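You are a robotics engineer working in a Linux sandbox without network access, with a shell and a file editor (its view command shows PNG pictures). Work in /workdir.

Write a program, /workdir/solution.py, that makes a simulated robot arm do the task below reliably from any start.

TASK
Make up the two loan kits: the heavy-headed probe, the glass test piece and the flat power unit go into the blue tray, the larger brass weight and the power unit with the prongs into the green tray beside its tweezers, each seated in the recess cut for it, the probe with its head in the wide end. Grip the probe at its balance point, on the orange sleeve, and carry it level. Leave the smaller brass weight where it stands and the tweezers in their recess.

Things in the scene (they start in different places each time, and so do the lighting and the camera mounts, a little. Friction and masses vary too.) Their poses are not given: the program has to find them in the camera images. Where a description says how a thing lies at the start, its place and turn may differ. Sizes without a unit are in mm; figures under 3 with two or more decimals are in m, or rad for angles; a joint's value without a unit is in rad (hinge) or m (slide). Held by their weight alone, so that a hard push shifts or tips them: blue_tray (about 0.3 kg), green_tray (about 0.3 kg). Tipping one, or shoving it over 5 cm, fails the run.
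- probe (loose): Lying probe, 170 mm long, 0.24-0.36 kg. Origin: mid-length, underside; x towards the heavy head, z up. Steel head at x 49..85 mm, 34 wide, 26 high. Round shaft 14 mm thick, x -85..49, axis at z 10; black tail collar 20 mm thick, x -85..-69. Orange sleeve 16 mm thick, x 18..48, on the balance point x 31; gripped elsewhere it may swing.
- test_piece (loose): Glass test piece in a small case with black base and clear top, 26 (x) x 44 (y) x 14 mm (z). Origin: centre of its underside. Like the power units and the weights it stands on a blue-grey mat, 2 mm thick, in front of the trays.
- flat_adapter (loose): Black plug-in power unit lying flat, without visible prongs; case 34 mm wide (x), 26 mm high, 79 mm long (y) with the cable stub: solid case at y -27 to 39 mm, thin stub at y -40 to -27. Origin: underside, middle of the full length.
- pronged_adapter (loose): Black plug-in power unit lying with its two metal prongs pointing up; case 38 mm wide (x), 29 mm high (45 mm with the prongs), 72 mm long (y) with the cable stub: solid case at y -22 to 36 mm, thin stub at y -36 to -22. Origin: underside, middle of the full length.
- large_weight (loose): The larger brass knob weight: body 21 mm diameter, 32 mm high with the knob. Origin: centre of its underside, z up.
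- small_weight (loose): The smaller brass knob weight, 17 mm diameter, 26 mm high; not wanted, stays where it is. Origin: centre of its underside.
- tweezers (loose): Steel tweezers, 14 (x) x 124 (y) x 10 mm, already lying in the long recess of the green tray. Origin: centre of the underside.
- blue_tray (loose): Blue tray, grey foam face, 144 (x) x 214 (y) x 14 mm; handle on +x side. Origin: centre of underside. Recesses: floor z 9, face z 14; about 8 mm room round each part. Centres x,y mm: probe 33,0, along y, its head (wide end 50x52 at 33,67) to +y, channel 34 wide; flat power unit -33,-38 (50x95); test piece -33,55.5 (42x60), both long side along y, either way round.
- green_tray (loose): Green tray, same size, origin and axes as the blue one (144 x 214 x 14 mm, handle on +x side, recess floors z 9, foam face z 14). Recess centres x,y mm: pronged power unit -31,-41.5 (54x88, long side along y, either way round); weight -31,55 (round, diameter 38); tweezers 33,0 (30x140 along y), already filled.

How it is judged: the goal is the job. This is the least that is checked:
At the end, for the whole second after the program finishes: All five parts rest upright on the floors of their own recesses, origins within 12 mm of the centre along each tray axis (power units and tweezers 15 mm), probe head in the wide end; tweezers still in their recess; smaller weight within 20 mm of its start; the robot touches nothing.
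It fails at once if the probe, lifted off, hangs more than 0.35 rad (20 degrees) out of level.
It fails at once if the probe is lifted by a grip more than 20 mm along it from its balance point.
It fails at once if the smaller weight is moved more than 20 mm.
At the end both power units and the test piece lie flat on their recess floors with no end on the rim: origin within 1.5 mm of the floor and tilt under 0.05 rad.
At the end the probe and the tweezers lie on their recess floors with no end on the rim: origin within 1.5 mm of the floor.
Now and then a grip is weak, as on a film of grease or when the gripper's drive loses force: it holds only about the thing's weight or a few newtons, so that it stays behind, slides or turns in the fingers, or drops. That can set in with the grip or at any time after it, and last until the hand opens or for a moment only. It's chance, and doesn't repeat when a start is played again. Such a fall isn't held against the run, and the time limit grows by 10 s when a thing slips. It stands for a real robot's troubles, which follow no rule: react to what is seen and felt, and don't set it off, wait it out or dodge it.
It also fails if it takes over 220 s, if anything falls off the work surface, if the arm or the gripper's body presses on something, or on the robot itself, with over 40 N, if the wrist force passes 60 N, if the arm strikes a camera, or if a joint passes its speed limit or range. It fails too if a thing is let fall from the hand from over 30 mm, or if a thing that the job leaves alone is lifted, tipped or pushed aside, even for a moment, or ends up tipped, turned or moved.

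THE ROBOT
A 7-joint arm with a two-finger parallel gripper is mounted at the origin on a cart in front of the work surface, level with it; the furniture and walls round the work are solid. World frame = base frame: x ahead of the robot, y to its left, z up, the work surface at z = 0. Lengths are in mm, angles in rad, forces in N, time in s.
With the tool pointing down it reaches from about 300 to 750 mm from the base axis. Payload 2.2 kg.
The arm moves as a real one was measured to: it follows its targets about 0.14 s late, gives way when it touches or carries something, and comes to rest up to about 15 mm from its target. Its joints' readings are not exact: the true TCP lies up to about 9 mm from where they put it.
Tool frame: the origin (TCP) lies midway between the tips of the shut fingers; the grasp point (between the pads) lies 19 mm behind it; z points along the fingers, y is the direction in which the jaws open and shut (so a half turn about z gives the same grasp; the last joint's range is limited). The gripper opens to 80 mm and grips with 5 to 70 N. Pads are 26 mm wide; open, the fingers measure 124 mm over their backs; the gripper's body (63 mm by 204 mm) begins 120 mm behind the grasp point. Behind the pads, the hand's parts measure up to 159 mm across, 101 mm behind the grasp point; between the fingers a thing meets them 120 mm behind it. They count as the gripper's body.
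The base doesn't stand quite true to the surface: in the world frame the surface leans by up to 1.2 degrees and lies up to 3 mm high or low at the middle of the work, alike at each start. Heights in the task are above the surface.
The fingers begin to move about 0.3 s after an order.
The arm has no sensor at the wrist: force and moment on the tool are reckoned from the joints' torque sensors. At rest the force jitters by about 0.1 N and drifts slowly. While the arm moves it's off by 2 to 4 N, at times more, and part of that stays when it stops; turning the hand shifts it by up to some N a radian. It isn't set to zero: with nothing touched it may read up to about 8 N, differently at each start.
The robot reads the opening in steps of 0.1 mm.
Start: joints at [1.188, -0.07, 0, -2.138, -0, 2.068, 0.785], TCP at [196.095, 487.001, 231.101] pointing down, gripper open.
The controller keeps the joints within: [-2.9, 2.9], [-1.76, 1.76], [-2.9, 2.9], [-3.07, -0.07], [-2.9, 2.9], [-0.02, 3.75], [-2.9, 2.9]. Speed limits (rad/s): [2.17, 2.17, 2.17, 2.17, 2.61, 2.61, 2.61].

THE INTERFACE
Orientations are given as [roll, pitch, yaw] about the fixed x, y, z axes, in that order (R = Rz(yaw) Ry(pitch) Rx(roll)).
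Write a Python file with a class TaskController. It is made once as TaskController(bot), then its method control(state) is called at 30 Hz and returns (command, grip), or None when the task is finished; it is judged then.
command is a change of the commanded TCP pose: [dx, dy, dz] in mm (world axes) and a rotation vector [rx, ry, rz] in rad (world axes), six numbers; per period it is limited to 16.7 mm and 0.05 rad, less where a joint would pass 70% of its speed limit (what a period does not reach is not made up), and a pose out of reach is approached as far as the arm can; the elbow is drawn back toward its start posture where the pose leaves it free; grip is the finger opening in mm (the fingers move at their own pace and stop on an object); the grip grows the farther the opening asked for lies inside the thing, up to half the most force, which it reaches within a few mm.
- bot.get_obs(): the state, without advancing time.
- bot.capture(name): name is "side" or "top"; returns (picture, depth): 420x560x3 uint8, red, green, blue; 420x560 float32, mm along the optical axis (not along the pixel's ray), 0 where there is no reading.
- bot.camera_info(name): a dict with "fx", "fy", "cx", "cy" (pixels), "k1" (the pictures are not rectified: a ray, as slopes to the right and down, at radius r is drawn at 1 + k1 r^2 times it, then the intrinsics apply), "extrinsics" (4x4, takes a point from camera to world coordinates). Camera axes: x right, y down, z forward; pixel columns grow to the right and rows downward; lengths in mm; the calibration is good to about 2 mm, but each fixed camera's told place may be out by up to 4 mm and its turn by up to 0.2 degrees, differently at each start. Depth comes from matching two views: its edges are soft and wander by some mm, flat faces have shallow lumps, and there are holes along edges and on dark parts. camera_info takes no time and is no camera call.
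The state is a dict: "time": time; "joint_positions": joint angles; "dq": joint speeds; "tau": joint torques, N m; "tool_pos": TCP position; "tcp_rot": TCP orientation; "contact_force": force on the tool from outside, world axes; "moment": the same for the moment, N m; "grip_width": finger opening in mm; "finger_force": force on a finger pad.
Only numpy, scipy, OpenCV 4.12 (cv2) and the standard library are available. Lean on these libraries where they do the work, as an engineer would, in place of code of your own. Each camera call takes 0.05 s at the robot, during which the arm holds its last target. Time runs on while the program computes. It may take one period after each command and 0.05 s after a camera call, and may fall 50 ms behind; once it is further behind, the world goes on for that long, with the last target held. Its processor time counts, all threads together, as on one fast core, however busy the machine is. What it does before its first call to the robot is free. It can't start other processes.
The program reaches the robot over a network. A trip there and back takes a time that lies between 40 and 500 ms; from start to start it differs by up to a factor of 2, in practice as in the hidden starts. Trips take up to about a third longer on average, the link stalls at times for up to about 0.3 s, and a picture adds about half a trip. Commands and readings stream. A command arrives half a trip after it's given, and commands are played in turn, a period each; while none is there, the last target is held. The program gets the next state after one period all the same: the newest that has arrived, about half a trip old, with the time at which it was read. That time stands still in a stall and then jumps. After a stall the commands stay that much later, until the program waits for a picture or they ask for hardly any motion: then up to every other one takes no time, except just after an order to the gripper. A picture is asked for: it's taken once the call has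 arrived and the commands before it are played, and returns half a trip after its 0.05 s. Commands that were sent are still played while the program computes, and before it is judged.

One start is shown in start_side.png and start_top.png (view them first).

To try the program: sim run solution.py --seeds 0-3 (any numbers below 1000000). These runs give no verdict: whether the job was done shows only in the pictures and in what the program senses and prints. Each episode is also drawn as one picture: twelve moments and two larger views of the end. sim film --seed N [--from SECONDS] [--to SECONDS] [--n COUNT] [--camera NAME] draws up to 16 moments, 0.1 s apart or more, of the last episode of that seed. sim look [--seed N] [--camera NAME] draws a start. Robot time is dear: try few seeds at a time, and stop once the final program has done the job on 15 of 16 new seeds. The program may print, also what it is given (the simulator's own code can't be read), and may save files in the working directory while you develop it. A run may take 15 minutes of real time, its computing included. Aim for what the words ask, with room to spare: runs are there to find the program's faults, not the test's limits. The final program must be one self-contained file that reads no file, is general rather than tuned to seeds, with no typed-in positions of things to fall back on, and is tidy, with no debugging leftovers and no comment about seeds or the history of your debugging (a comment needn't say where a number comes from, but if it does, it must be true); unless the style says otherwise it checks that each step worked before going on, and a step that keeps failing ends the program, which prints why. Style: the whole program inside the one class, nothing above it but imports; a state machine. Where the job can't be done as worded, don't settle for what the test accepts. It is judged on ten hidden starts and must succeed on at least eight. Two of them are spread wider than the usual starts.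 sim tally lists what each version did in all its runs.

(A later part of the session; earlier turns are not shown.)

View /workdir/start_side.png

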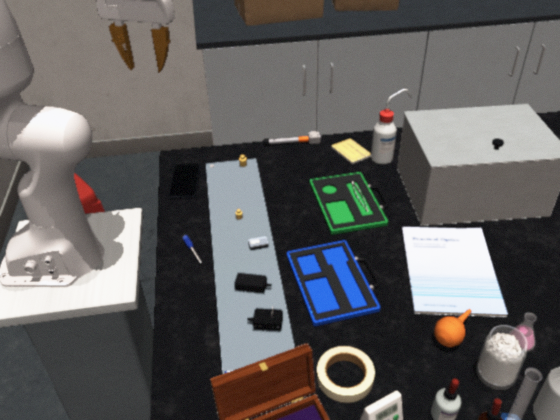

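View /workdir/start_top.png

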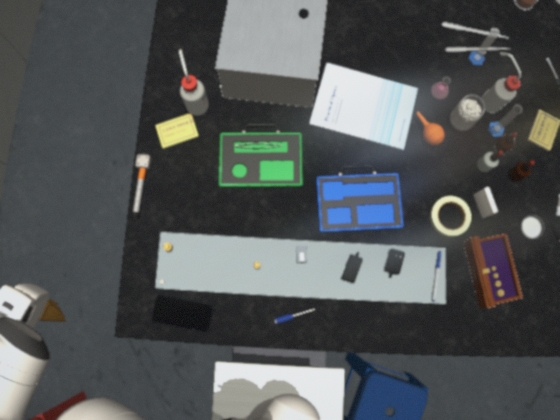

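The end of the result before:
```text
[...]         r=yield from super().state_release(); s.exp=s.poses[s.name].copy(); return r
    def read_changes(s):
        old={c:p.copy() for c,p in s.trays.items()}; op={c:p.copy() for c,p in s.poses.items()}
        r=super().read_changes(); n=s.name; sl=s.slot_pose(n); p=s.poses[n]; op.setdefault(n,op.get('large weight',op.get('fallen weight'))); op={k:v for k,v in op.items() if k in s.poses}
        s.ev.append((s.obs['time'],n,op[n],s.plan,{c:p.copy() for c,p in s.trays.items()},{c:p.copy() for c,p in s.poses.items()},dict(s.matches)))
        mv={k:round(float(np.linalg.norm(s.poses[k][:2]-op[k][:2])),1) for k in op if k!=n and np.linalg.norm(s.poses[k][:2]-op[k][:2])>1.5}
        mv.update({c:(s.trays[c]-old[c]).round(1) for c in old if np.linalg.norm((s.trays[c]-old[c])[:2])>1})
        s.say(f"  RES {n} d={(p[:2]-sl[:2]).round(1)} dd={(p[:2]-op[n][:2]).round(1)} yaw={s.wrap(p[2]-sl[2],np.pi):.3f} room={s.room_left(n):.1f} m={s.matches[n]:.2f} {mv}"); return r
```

```bash
cd /workdir && cat lg.py; python3 lg.py 23429745 50 125 15; python3 - <<'E'
import pickle,numpy as np
np.set_printoptions(precision=2,suppress=True,linewidth=200)
e=pickle.load(open('data/r23429745.pkl','rb'))
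for ev in e['ev']: print(round(ev[0],1),ev[1],ev[2],ev[-2][ev[1]],ev[-1][ev[1]],ev[3]['hand'],ev[3]['spin'],ev[3]['tips'])
print(np.array(e['touches']))
E
```

```bash
cd /workdir && sim film --seed 203 --from 84 --to 115 --n 16
```

```text
import pickle,sys,numpy as np
np.set_printoptions(precision=1,suppress=True,linewidth=200)
e=pickle.load(open('data/r%s.pkl'%sys.argv[1],'rb')); a,b=map(float,sys.argv[2:4]); k=int(sys.argv[4])
for st,p,s,g,n,yaw in [l for l in e['log'] if a<=l[0]['time']<=b][::k]:
    print('%.2f'%st['time'],s,p,st['tool_pos'],'%.3f'%((st['tcp_rot'][2]-yaw+np.pi)%(2*np.pi)-np.pi),st['contact_force'],st['moment'],g,'%.1f %.1f'%(st['grip_width'],st['finger_force']))
50.02 approach [422.3 289.6  26.8] [416.5 289.2  41.7] -0.001 [0.8 2.  0.5] [-0.3  0.1 -0.2] 45 45.0 0.0
50.52 approach [422.3 289.3  12.6] [417.6 289.2  24.3] 0.000 [-0.8  1.1  1.1] [-0.2 -0.1 -0.1] 45 45.0 0.0
51.02 approach [422.4 289.3   8.2] [417.7 288.8  12.1] 0.000 [-0.6  1.8  3.3] [-0.3  0.2 -0.2] 45 45.0 0.0
51.52 approach [422.4 289.3   7.9] [417.8 288.7   9.5] 0.001 [-0.6  2.   0.9] [-0.3 -0.  -0.2] 45 45.0 0.0
52.02 approach [422.2 289.2   6.9] [418.  288.9   9.2] 0.001 [0.  2.4 0.8] [-0.4  0.1 -0.2] 45 45.0 0.0
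52.52 grip [422.2 289.2   6.9] [417.9 289.    8.5] 0.001 [-0.3  1.9 -0.4] [-0.3 -0.1 -0.2] 8 45.0 0.0
53.02 grip [422.2 289.2   6.9] [417.9 289.    8.5] 0.001 [-0.5  1.9 -0.2] [-0.4 -0.1 -0.2] 8 14.6 35.0
53.52 lift [422.2 289.2  36.1] [417.9 289.    8.5] 0.002 [-0.6  1.5 -0.8] [-0.3 -0.1 -0.1] 8 14.6 35.0
54.02 lift [422.2 289.2  43.7] [423.2 291.5  31.6] -0.001 [-1.1  0.6  0.5] [-0.1 -0.1 -0. ] 8 14.6 35.0
54.52 carry [422.9 288.5  43.7] [423.4 291.7  36.4] -0.002 [ 0.3 -0.2 -0.3] [-0.  0.  0.] 8 14.6 35.0
55.02 carry [443.1 265.4  44. ] [425.4 288.8  36.4] -0.008 [1. 2. 1.] [-0.3  0.3 -0.2] 8 14.6 35.0
55.52 carry [479.4 212.6  44.9] [448.6 256.3  38.4] -0.011 [-1.   1.   0.8] [-0.1 -0.  -0.1] 8 14.6 35.0
56.02 carry [511.5 137.5  46. ] [484.9 194.2  43.9] -0.007 [-0.7  1.9 -0.2] [-0.3 -0.1 -0.2] 8 14.6 35.0
56.52 carry [529.2  50.9  47.3] [513.7 114.2  45.5] -0.004 [-0.4  1.6  0.3] [-0.2  0.  -0.1] 8 14.6 35.0
57.02 carry [537.2 -34.8  48.7] [527.6  27.3  46.9] -0.004 [-1.3  2.5  2.7] [-0.4  0.1 -0.2] 8 14.6 35.0
57.52 carry [ 545.  -107.5   49.8] [533.7 -55.1  48.8] -0.004 [-1.4  2.1  1. ] [-0.3 -0.1 -0.2] 8 14.6 35.0
58.02 carry [ 554.6 -156.7   50.5] [ 541.1 -120.8   50.1] -0.004 [-0.4  1.2  0.8] [-0.2  0.1 -0.1] 8 14.6 35.0
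58.52 carry [ 559.6 -175.5   50.8] [ 550.1 -165.1   50.3] -0.005 [0.9 0.7 0.8] [-0.2  0.3 -0.1] 8 14.6 35.0
59.02 seat [ 559.6 -175.6   43.8] [ 554.7 -174.4   48.6] -0.007 [-0.9  1.2  1.6] [-0.2  0.  -0.1] 8 14.6 35.0
59.52 seat [ 565.6 -178.6   36.3] [ 552.7 -171.9   41.6] -0.007 [ 0.  -0.6  0.4] [0.1 0.1 0.1] 8 14.6 35.0
60.02 seat [ 565.8 -178.8   31.8] [ 558.5 -174.9   34.2] -0.001 [-2.3  1.2 -0.6] [-0.3 -0.4 -0.1] 8 14.6 35.0
60.52 seat [ 566.4 -180.3   24.3] [ 559.6 -174.2   30.3] -0.002 [-0.2  0.4 -0.6] [-0.1 -0.1 -0. ] 8 14.6 35.0
61.02 seat [ 566.  -180.4   17.1] [ 560.  -174.7   22.5] -0.004 [-1.4  2.3  5.9] [-0.3  0.5 -0.2] 8 14.6 35.0
61.52 seat [ 566.  -180.6   15.8] [ 561.1 -174.8   22.4] -0.002 [-1.1  2.4  3.5] [-0.3  0.3 -0.2] 8 14.6 35.0
62.02 release [ 566.  -180.6   21.4] [ 561.1 -174.8   22.4] 0.001 [-1.1  2.4  4.9] [-0.2  0.4 -0.2] 33 14.6 35.0
62.52 release [ 566.  -180.6   21.4] [ 561.6 -175.2   22.3] 0.003 [-0.4  0.7  0.3] [-0.2 -0.1 -0.1] 33 30.9 0.0
63.02 release [ 566.  -180.6   21.4] [ 561.8 -175.4   22.1] 0.005 [0.1 1.5 0.8] [-0.3  0.1 -0.1] 33 33.0 0.1
63.52 inspect [ 566.  -180.6   92.1] [ 564.5 -176.4   25.9] 0.007 [ 0.3  1.3 -1.7] [-0.3  0.  -0.1] 33 33.0 0.0
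64.02 inspect [ 540.  -133.7  102.5] [ 571.4 -176.5   91.7] 0.011 [0.6 1.3 1.1] [-0.4  0.1 -0.2] 33 33.0 0.0
64.52 inspect [463.2   5.1 131.2] [ 539.7 -109.5   97.5] 0.007 [ 1.9  1.5 -0.2] [-0.5  0.1 -0.2] 33 33.0 0.0
65.03 inspect [360.1 191.5 169.8] [454.6  54.7 133.9] 0.019 [0.9 0.  0. ] [-0.1  0.  -0. ] 33 33.0 0.0
65.53 inspect [263.8 365.6 205.8] [339.5 243.3 174.5] 0.019 [0.6 0.9 0.8] [-0.1  0.2 -0. ] 33 33.0 0.0
66.03 inspect [205.2 471.4 227.7] [254.1 375.3 210.2] 0.010 [-1.  -0.3 -0.4] [-0.1 -0.2  0. ] 33 33.0 0.0
68.83 approach [200.  480.7 229.6] [196.2 483.8 228.2] 0.009 [0.7 0.  0.3] [-0.   0.1 -0. ] 45 33.0 0.0
69.33 approach [249.3 391.2 210.6] [207.7 473.4 225. ] -0.010 [0.2 2.7 1.5] [-0.2  0.2 -0.2] 45 41.4 0.0
69.83 approach [341.4 223.6 175.2] [276.5 363.4 197.4] -0.008 [-1.   2.5  0.9] [-0.2 -0.1 -0.2] 45 45.0 0.0
70.33 approach [445.3  34.6 135.1] [372.8 178.6 163.1] -0.014 [ 0.1  1.9 -0.1] [-0.3 -0.1 -0.2] 45 45.0 0.0
70.83 approach [ 526.  -112.3  104. ] [457.1  -5.8 131.3] -0.008 [ 1.2 -0.6  0.9] [-0.1  0.3 -0. ] 45 45.0 0.0
71.33 approach [ 556.3 -167.4   92.4] [ 529.4 -134.7  101.8] -0.007 [-2.2  2.1  2.5] [-0.5 -0.2 -0.2] 45 45.0 0.0
71.83 approach [ 556.3 -167.4   74.9] [ 551.2 -167.6   87. ] -0.005 [-0.5  0.6  0.7] [-0.1 -0.1 -0.1] 45 45.0 0.0
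72.33 approach [ 561.6 -169.9   57.4] [ 550.9 -165.    71.6] -0.004 [-0.2  1.3  1.9] [-0.2  0.1 -0.1] 45 45.0 0.0
72.83 approach [ 562.7 -170.    49.9] [ 554.3 -166.9   54.2] -0.006 [0.2 1.3 1. ] [-0.2  0.1 -0.1] 45 45.0 0.0
73.33 approach [ 562.4 -172.3   32.8] [ 556.8 -165.6   47.6] -0.007 [0.9 1.  3.4] [-0.2  0.4 -0.1] 45 45.0 0.0
73.83 approach [ 562.1 -172.5   24.1] [ 556.6 -167.2   30.1] -0.008 [ 0.5  2.7 -0.8] [-0.5  0.  -0.3] 45 45.0 0.0
74.33 approach [ 561.7 -172.8   23.4] [ 557.2 -166.9   24.1] -0.002 [0.3 1.9 1.1] [-0.3  0.2 -0.2] 45 45.0 0.0
74.83 grip [ 561.7 -172.8   23.4] [ 556.9 -167.4   23.7] 0.005 [-1.3  1.1  1.2] [-0.2 -0.1 -0.1] 8 45.0 0.0
75.33 grip [ 561.7 -172.8   23.4] [ 557.1 -167.5   23.5] 0.010 [-1.2  1.1  1.1] [-0.3 -0.1 -0.1] 8 20.2 0.5
75.83 grip [ 561.7 -172.8   23.4] [ 557.  -167.5   23.3] 0.014 [-1.2  1.4  0.5] [-0.3 -0.2 -0.1] 8 19.7 1.5
76.33 release [ 561.7 -172.8   23.4] [ 557.1 -167.6   23.3] 0.014 [-2.4  0.9  0.5] [-0.1 -0.3 -0.1] 33 19.7 1.5
76.82 release [ 561.7 -172.8   23.4] [ 557.2 -167.8   23.3] 0.012 [-1.9  0.9 -0.2] [-0.2 -0.3 -0.1] 33 33.0 0.0
77.33 inspect [ 561.7 -172.8   47.3] [ 557.2 -167.8   23.3] 0.012 [-1.7  1.1  0. ] [-0.2 -0.3 -0.1] 33 33.0 0.0
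77.82 inspect [ 556.8 -163.9   94.5] [ 565.3 -169.9   55.8] 0.012 [0.9 0.6 0.9] [-0.2  0.1 -0.1] 33 33.0 0.0
78.33 inspect [504.4 -69.3 114.3] [ 558.7 -150.6   89.8] 0.009 [0.4 1.5 2.3] [-0.5  0.2 -0.2] 33 33.0 0.0
78.83 inspect [410.9  99.8 149.8] [500.2 -28.6 114.6] 0.011 [-0.6  0.1  0.4] [-0.2 -0.2 -0. ] 33 33.0 0.0
79.33 inspect [306.8 287.8 189.2] [395.5 155.4 155.2] 0.020 [1.  1.7 0.7] [-0.3  0.1 -0.2] 33 33.0 0.0
79.83 inspect [226.6 432.7 219.6] [285.3 325.5 194.1] 0.016 [0.7 0.6 1.4] [-0.   0.3 -0. ] 33 33.0 0.0
80.33 inspect [196.6 487.  230.9] [211.7 447.8 225.4] 0.009 [0.3 2.  1. ] [-0.2  0.2 -0.1] 33 33.0 0.0
83.03 approach [214.5 454.4 224.1] [196.8 483.3 228.4] -0.047 [-0.1  2.9  1.3] [-0.5  0.1 -0.3] 45 33.0 0.0
83.53 approach [274.8 344.9 201. ] [231.  441.3 213.3] -0.159 [-1.   2.5  1.3] [-0.2 -0.1 -0.2] 45 44.9 0.0
84.03 approach [362.1 186.4 167.6] [300.5 316.2 189.2] -0.219 [-0.7  1.7  1.2] [-0.2 -0.  -0.1] 45 45.0 0.0
84.53 approach [453.5  20.4 132.7] [387.7 145.7 159.1] -0.225 [1.8 1.  1.8] [-0.3  0.4 -0. ] 45 45.0 0.0
85.03 approach [ 525.  -109.5  105.4] [462.3 -14.2 129.6] -0.167 [ 2.7  0.3 -0.6] [-0.2  0.3  0.1] 45 45.0 0.0
85.53 approach [ 557.9 -169.2   92.8] [ 527.9 -131.   103.8] -0.074 [ 3.9 -0.2  1.1] [-0.2  0.5  0.3] 45 45.0 0.0
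86.03 approach [ 558.9 -171.    78.4] [ 553.8 -171.6   89.9] -0.009 [ 4.5 -0.1  1.1] [-0.1  0.6  0.3] 45 45.0 0.0
86.53 approach [ 563.8 -173.8   60.9] [ 553.2 -167.5   75.4] -0.006 [3.7 0.8 1.3] [-0.3  0.5  0.3] 45 45.0 0.0
87.03 approach [ 564.3 -174.1   43.4] [ 557.  -170.2   57.1] -0.007 [3.4 1.  1. ] [-0.3  0.5  0.2] 45 45.0 0.0
87.53 approach [ 565.1 -176.3   28.5] [ 558.7 -169.    39.9] -0.007 [2.7 1.6 1.5] [-0.4  0.4  0.1] 45 45.0 0.0
88.03 approach [ 564.6 -176.6   23.4] [ 559.  -170.6   26.9] -0.007 [3.1 1.1 2. ] [-0.4  0.5  0.2] 45 45.0 0.0
88.53 approach [ 564.5 -176.7   23.4] [ 559.2 -170.8   23.9] 0.003 [3.7 2.1 0.8] [-0.4  0.5  0.2] 45 45.0 0.0
89.03 grip [ 564.5 -176.7   23.4] [ 559.1 -171.2   23.4] 0.010 [3.6 2.2 0.6] [-0.4  0.5  0.2] 8 45.0 0.0
89.53 grip [ 564.5 -176.7   23.4] [ 559.3 -171.3   23.3] 0.016 [2.6 1.9 1.7] [-0.4  0.5  0.2] 8 14.5 35.0
90.08 lift [ 564.5 -176.7   51.2] [ 560.3 -171.9   23.9] 0.019 [ 2.2  2.1 -1. ] [-0.3  0.3  0.1] 8 14.5 35.0
90.58 lift [ 564.5 -176.7   51.5] [ 567.3 -174.1   43.3] 0.012 [3.6 1.6 0.4] [-0.3  0.5  0.2] 8 14.5 35.0
91.08 carry [ 557.8 -168.3   51.4] [ 567.1 -174.    43.5] 0.069 [ 3.2  1.  -0.6] [-0.2  0.4  0.2] 8 14.5 35.0
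91.58 carry [ 507.6 -105.6   50.4] [ 557.7 -160.1   40.9] 0.351 [ 3.1 -2.1 -0.4] [0.1 0.3 0.3] 8 14.5 35.0
92.08 carry [449.8 -33.5  49.2] [503.2 -84.7  39.7] 0.368 [ 0.   0.2 -0.7] [-0.  -0.1  0. ] 8 14.5 35.0
92.58 seat [433.5 -13.2  46.9] [446.9 -21.4  40.6] 0.083 [-0.2  2.   0.9] [-0.2  0.1 -0.2] 8 14.5 35.0
93.08 seat [433.5 -13.2  39.4] [436.  -13.   40.1] 0.010 [ 0.2 -0.  -1.8] [-0.1 -0.2 -0. ] 8 14.5 35.0
93.58 seat [432.  -13.3  31.9] [433.9 -13.4  36.1] 0.002 [0.9 1.2 1.7] [-0.2  0.4 -0.1] 8 14.5 35.0
94.08 seat [433.8 -13.1  24.4] [432.3 -13.7  32.6] -0.002 [-0.6  1.1  1.2] [-0.2  0.  -0.1] 8 14.5 35.0
94.58 seat [435.  -12.9  16.9] [432.2 -13.8  24.4] 0.001 [0.5 1.9 2. ] [-0.3  0.3 -0.2] 8 14.5 35.0
95.08 seat [435.7 -12.8   9.4] [432.3 -13.7  16.9] 0.000 [-1.  -1.   1.3] [ 0.1 -0.   0.1] 8 14.5 35.0
95.58 seat [436.4 -12.7   6.9] [433.6 -13.5  13.6] -0.000 [-0.6  1.7  4.2] [-0.3  0.3 -0.2] 8 14.5 35.0
96.08 stand_up [436.4 -12.7  11.5] [434.  -13.5  13.6] -0.001 [-0.7  2.   4.1] [-0.3  0.3 -0.2] 39 14.5 35.0
96.58 stand_up [436.4 -12.7  12.6] [434.1 -13.4  13.6] -0.000 [0.5 1.8 0.7] [-0.3  0.1 -0.2] 39 23.1 0.0
97.08 stand_up [436.4 -12.7  12.6] [434.1 -13.3  13.6] -0.000 [0.9 1.2 0.5] [-0.2  0.2 -0.1] 39 39.0 0.0
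97.58 stand_up [436.3 -12.6  14.4] [434.1 -13.2  13.6] -0.000 [0.8 1.1 0.2] [-0.2  0.1 -0.1] 39 39.0 0.0
98.08 stand_up [435.6 -12.2  21.5] [433.  -13.4  14. ] 0.010 [0.2 1.  1.8] [ 0.   0.2 -0.1] 39 39.0 0.0
98.58 stand_up [434.8 -11.7  30.4] [429.  -11.1  24. ] 0.011 [ 0.4  0.6 -0.9] [ 0.4 -0.1 -0.1] 39 39.0 0.0
99.08 stand_up [434.2 -11.4  36.3] [426.8 -11.5  33.5] 0.010 [-0.9 -1.9  1.6] [1.5 0.  0.3] 39 39.0 0.0
99.58 stand_up [434.1 -11.4  33. ] [427.7  -9.2  35.1] 0.014 [1.  0.1 4.1] [ 1.7  0.5 -0.1] 39 39.0 0.0
100.08 stand_up [438.3 -12.   28.5] [427.5 -10.8  31.3] 0.014 [-0.  -1.2  2.8] [1.7 0.2 0.1] 39 39.0 0.0
100.58 stand_up [440.1 -11.5  28. ] [432.8 -10.9  28.1] -0.002 [-0.   0.8  4.5] [ 1.7  0.4 -0.1] 39 39.0 0.0
101.08 stand_up [439.8 -11.9  20.6] [434.7 -11.7  26.6] -0.004 [-1.3  0.6  5.4] [1.8 0.3 0.1] 39 39.0 0.0
101.58 stand_up [440.1 -10.4  18.5] [434.  -12.1  20.7] 0.007 [-1.2 -0.5  4.4] [1.9 0.3 0.2] 39 39.0 0.0
102.08 stand_up [438.7 -10.2  17.5] [435.5 -11.9  20. ] 0.006 [-0.4 -0.5  1.7] [1.6 0.1 0.1] 39 39.0 0.0
102.58 stand_up [438.  -10.1  17.1] [436.2 -11.7  19.4] 0.007 [-0.8  0.4  2.8] [1.6 0.2 0. ] 8 39.0 0.0
103.08 stand_up [438.  -10.1  17.1] [436.8 -12.   19.5] 0.006 [-1.3  0.5  3.3] [1.6 0.2 0.1] 8 36.3 0.0
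103.58 stand_up [438.  -10.1  17.6] [437.2 -12.1  19.5] 0.006 [-1.2  0.3  3.5] [1.7 0.2 0.1] 8 13.8 35.0
104.08 stand_up [438.  -10.1  40.6] [437.6 -12.5  19.6] 0.005 [-0.8 -0.3  3. ] [1.9 0.3 0.1] 8 13.8 35.0
104.58 stand_up [438.  -10.1  49.2] [442.1 -11.2  34.7] -0.008 [ 0.3 -0.7  2.4] [1.8 0.3 0. ] 8 13.8 35.0
105.08 stand_up [438.  -10.1  49.2] [443.2 -10.5  41.2] -0.007 [-1.4  0.6  2.4] [1.7 0.2 0. ] 8 13.8 35.0
105.58 stand_up [438.  -10.1  49.2] [446.3  -8.2  41.6] -0.003 [-0.6 -0.1  2. ] [1.5 0.2 0.1] 8 13.8 35.0
106.08 stand_up [438.  -10.1  49.2] [445.5  -9.3  41.3] -0.002 [-0.1  0.5  0.6] [ 0.9  0.1 -0. ] 8 13.8 35.0
106.58 stand_up [438.  -10.1  49.2] [443.2  -9.2  41.3] -0.004 [0.4 1.5 0.3] [ 0.1  0.1 -0.2] 8 13.8 35.0
107.08 stand_up [438.  -10.1  49.2] [442.   -9.4  42.1] -0.006 [0.2 2.7 0.9] [-0.7  0.  -0.3] 8 13.8 35.0
107.58 stand_up [438.  -10.1  49.2] [430.9  -8.4  48.8] -0.005 [ 0.5  2.2 -0.5] [-1.1  0.1 -0.2] 8 13.8 35.0
108.08 stand_up [438.  -10.1  49.2] [429.5 -10.8  49.1] -0.008 [0.1 3.6 0.1] [-1.7  0.1 -0.3] 8 13.8 35.0
108.58 stand_up [438.  -10.1  49.2] [430.  -11.4  47.2] -0.010 [ 0.2  1.7 -0.7] [-1.6 -0.  -0.1] 8 13.8 35.0
109.08 stand_up [438.  -10.1  43.2] [431.2 -11.5  45.4] -0.011 [-1.3  3.7  1.2] [-2.1 -0.  -0.5] 8 13.8 35.0
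109.58 stand_up [441.1 -12.1  35.7] [430.3  -8.8  41.3] -0.011 [-0.7  3.2  0.5] [-2.  -0.  -0.4] 8 13.8 35.0
110.08 stand_up [441.5 -11.5  29. ] [432.8 -12.   33.4] 0.004 [ 0.   4.  -0.3] [-2.   0.  -0.4] 8 13.8 35.0
110.58 stand_up [441.3 -13.2  21.5] [435.   -9.9  27.2] 0.009 [-0.2  3.6 -1. ] [-1.8 -0.1 -0.4] 8 13.8 35.0
111.08 stand_up [441.9 -12.   14.1] [434.  -12.2  19.8] -0.007 [ 2.   4.2 -0.3] [-2.1  0.3 -0.2] 8 13.8 35.0
111.58 stand_up [441.3 -11.8  12. ] [435.7  -9.3  13.9] -0.001 [-0.8  3.9  0.2] [-1.7 -0.1 -0.4] 8 13.8 35.1
112.08 release [441.3 -11.8  12.9] [436.8  -9.   14. ] -0.002 [ 0.2  2.9 -0.5] [-1.7  0.  -0.2] 33 13.8 35.1
112.58 release [441.3 -11.8  13. ] [439.   -7.7  14. ] 0.011 [ 0.4  3.6 -1.5] [-1.6 -0.1 -0.3] 33 24.7 0.1
113.08 release [441.3 -11.8  13. ] [439.4  -7.9  14.5] 0.016 [-0.5  4.3 -1.1] [-1.8 -0.2 -0.5] 33 33.0 0.0
113.58 inspect [441.3 -11.8  78.9] [439.6  -8.1  14.8] 0.016 [-1.6  4.2 -0.5] [-1.8 -0.2 -0.5] 33 33.0 0.0
114.08 inspect [441.3 -11.8  90.2] [451.3 -10.6  83.5] 0.020 [0.5 4.3 1.6] [-1.8  0.  -0.4] 33 33.0 0.0
114.58 inspect [441.3 -11.8  90.2] [448.8 -14.2  83.1] 0.010 [-1.2  4.5 -0.2] [-1.9 -0.1 -0.6] 33 33.0 0.0
115.08 inspect [441.3 -11.8  90.2] [449.9 -11.7  84.4] 0.009 [ 0.9  2.4 -0. ] [-1.3  0.1 -0.2] 33 33.0 0.0
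115.58 inspect [441.3 -11.8  90.2] [447.2 -10.5  84.8] 0.009 [0.3 2.2 1.3] [-0.8  0.1 -0.2] 33 33.0 0.0
116.08 inspect [437.3  -3.5  92.6] [445.4  -9.8  84.6] 0.009 [0.  2.  0.4] [-0.4 -0.  -0.2] 33 33.0 0.0
116.58 inspect [382.  109.2 124.4] [438.2  12.4  88.3] 0.011 [ 0.5 -1.2  1.3] [-0.2  0.  -0. ] 33 33.0 0.0
117.08 inspect [290.9 294.9 176.7] [370.7 159.  130.7] 0.018 [ 1.4  1.4 -0.1] [-0.3  0.  -0.1] 33 33.0 0.0
117.58 inspect [215.7 448.  220. ] [270.1 334.2 187.5] 0.013 [0.5 0.8 1.2] [-0.1  0.2 -0.1] 33 33.0 0.0
120.22 approach [197.3 485.6 230.6] [196.5 484.  227.7] 0.008 [-0.8  0.7  2. ] [-0.1  0.  -0.1] 45 33.0 0.0
120.72 approach [242.  395.1 204.8] [202.5 478.5 226.9] -0.005 [-2.   2.7  2.6] [-0.2 -0.  -0.2] 45 33.7 0.0
121.22 approach [331.8 213.3 153.1] [272.6 362.1 186.9] -0.004 [-0.7  1.9  0.8] [-0.1 -0.1 -0.1] 45 45.0 0.0
121.72 approach [414.1  46.6 105.7] [360.1 168.3 138.1] -0.014 [-0.2  1.9  1.9] [-0.4  0.  -0.2] 45 45.0 0.0
122.22 approach [441.4  -8.7  87.6] [417.7  23.9 100.9] -0.015 [-0.1  1.3 -0.5] [-0.5 -0.1 -0.2] 45 45.0 0.0
122.72 approach [441.4  -8.7  70.1] [435.9  -7.3  84.3] -0.008 [0.4 2.2 1.5] [-0.3  0.2 -0.2] 45 45.0 0.0
123.22 approach [444.9  -9.3  52.6] [438.7  -8.3  68.3] -0.003 [-0.7  1.5  2.6] [-0.2  0.1 -0.1] 45 45.0 0.0
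123.72 approach [445.1  -9.1  35.1] [440.6  -8.7  50.7] -0.002 [1.1 1.2 1.3] [-0.2  0.3 -0.1] 45 45.0 0.0
124.22 approach [444.8  -9.3  18.7] [441.8  -8.7  33.5] -0.001 [0.3 0.9 1.2] [-0.1  0.1 -0.1] 45 45.0 0.0
124.72 approach [444.8  -9.1  11.1] [441.7  -8.7  18.3] -0.000 [0.  2.3 0.6] [-0.4  0.1 -0.2] 45 45.0 0.0
45.5 probe [710.63  38.93   1.47] [708.56  39.54   1.46] 0.47676942018190643 [493.67 363.17   2.91] -1.4425375606383122 5.0
67.1 large weight [ 559.49 -162.28    0.05] [ 554.49 -154.53    0.21] 0.45359809067133483 [411.15 301.11   1.57] 0.0 8.0
81.8 fallen weight [ 555.32 -154.51    0.23] [ 557.1  -158.07   -3.61] 0.4790146303357184 [ 554.49 -154.53    1.57] 0.0 16.0
119.4 fallen weight [432.91   4.07  -4.71] [437.84   4.    -1.57] 0.43025373640125564 [ 557.1  -158.07    2.67] -1.1000616232494433 16.0
132.6 fallen weight [438.67   3.99  -1.57] [438.44   4.55  -1.58] 0.42856006765267063 [437.84   4.     1.57] 0.0014178497861134787 6.0
160.7 fallen weight [432.83  -2.54  -1.58] [434.28   0.45  -1.47] 0.4320050187640061 [438.44   4.55   1.56] 0.011124890554113698 6.0
188.8 fallen weight [434.27  -2.16  -1.58] [434.87   1.96  -1.4 ] 0.4394155651202229 [434.28   0.45   1.68] -0.10529542705821804 6.0
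217.0 fallen weight [434.38  -1.51  -1.57] [434.87   1.92  -1.4 ] 0.43493253453589287 [434.87   1.96   1.74] -0.16671935492037981 6.0
[[ 384.53  230.02  390.35  217.87    1.36]
 [ 347.76 -165.4   349.78 -178.39    7.93]
 [ 553.87 -257.53  554.48 -269.91    9.04]
 [ 632.91   10.63  636.53   -2.81    4.52]]
```

```text
picture: /workdir/pics/part_5_203.png
```

View /workdir/pics/part_5_203.png

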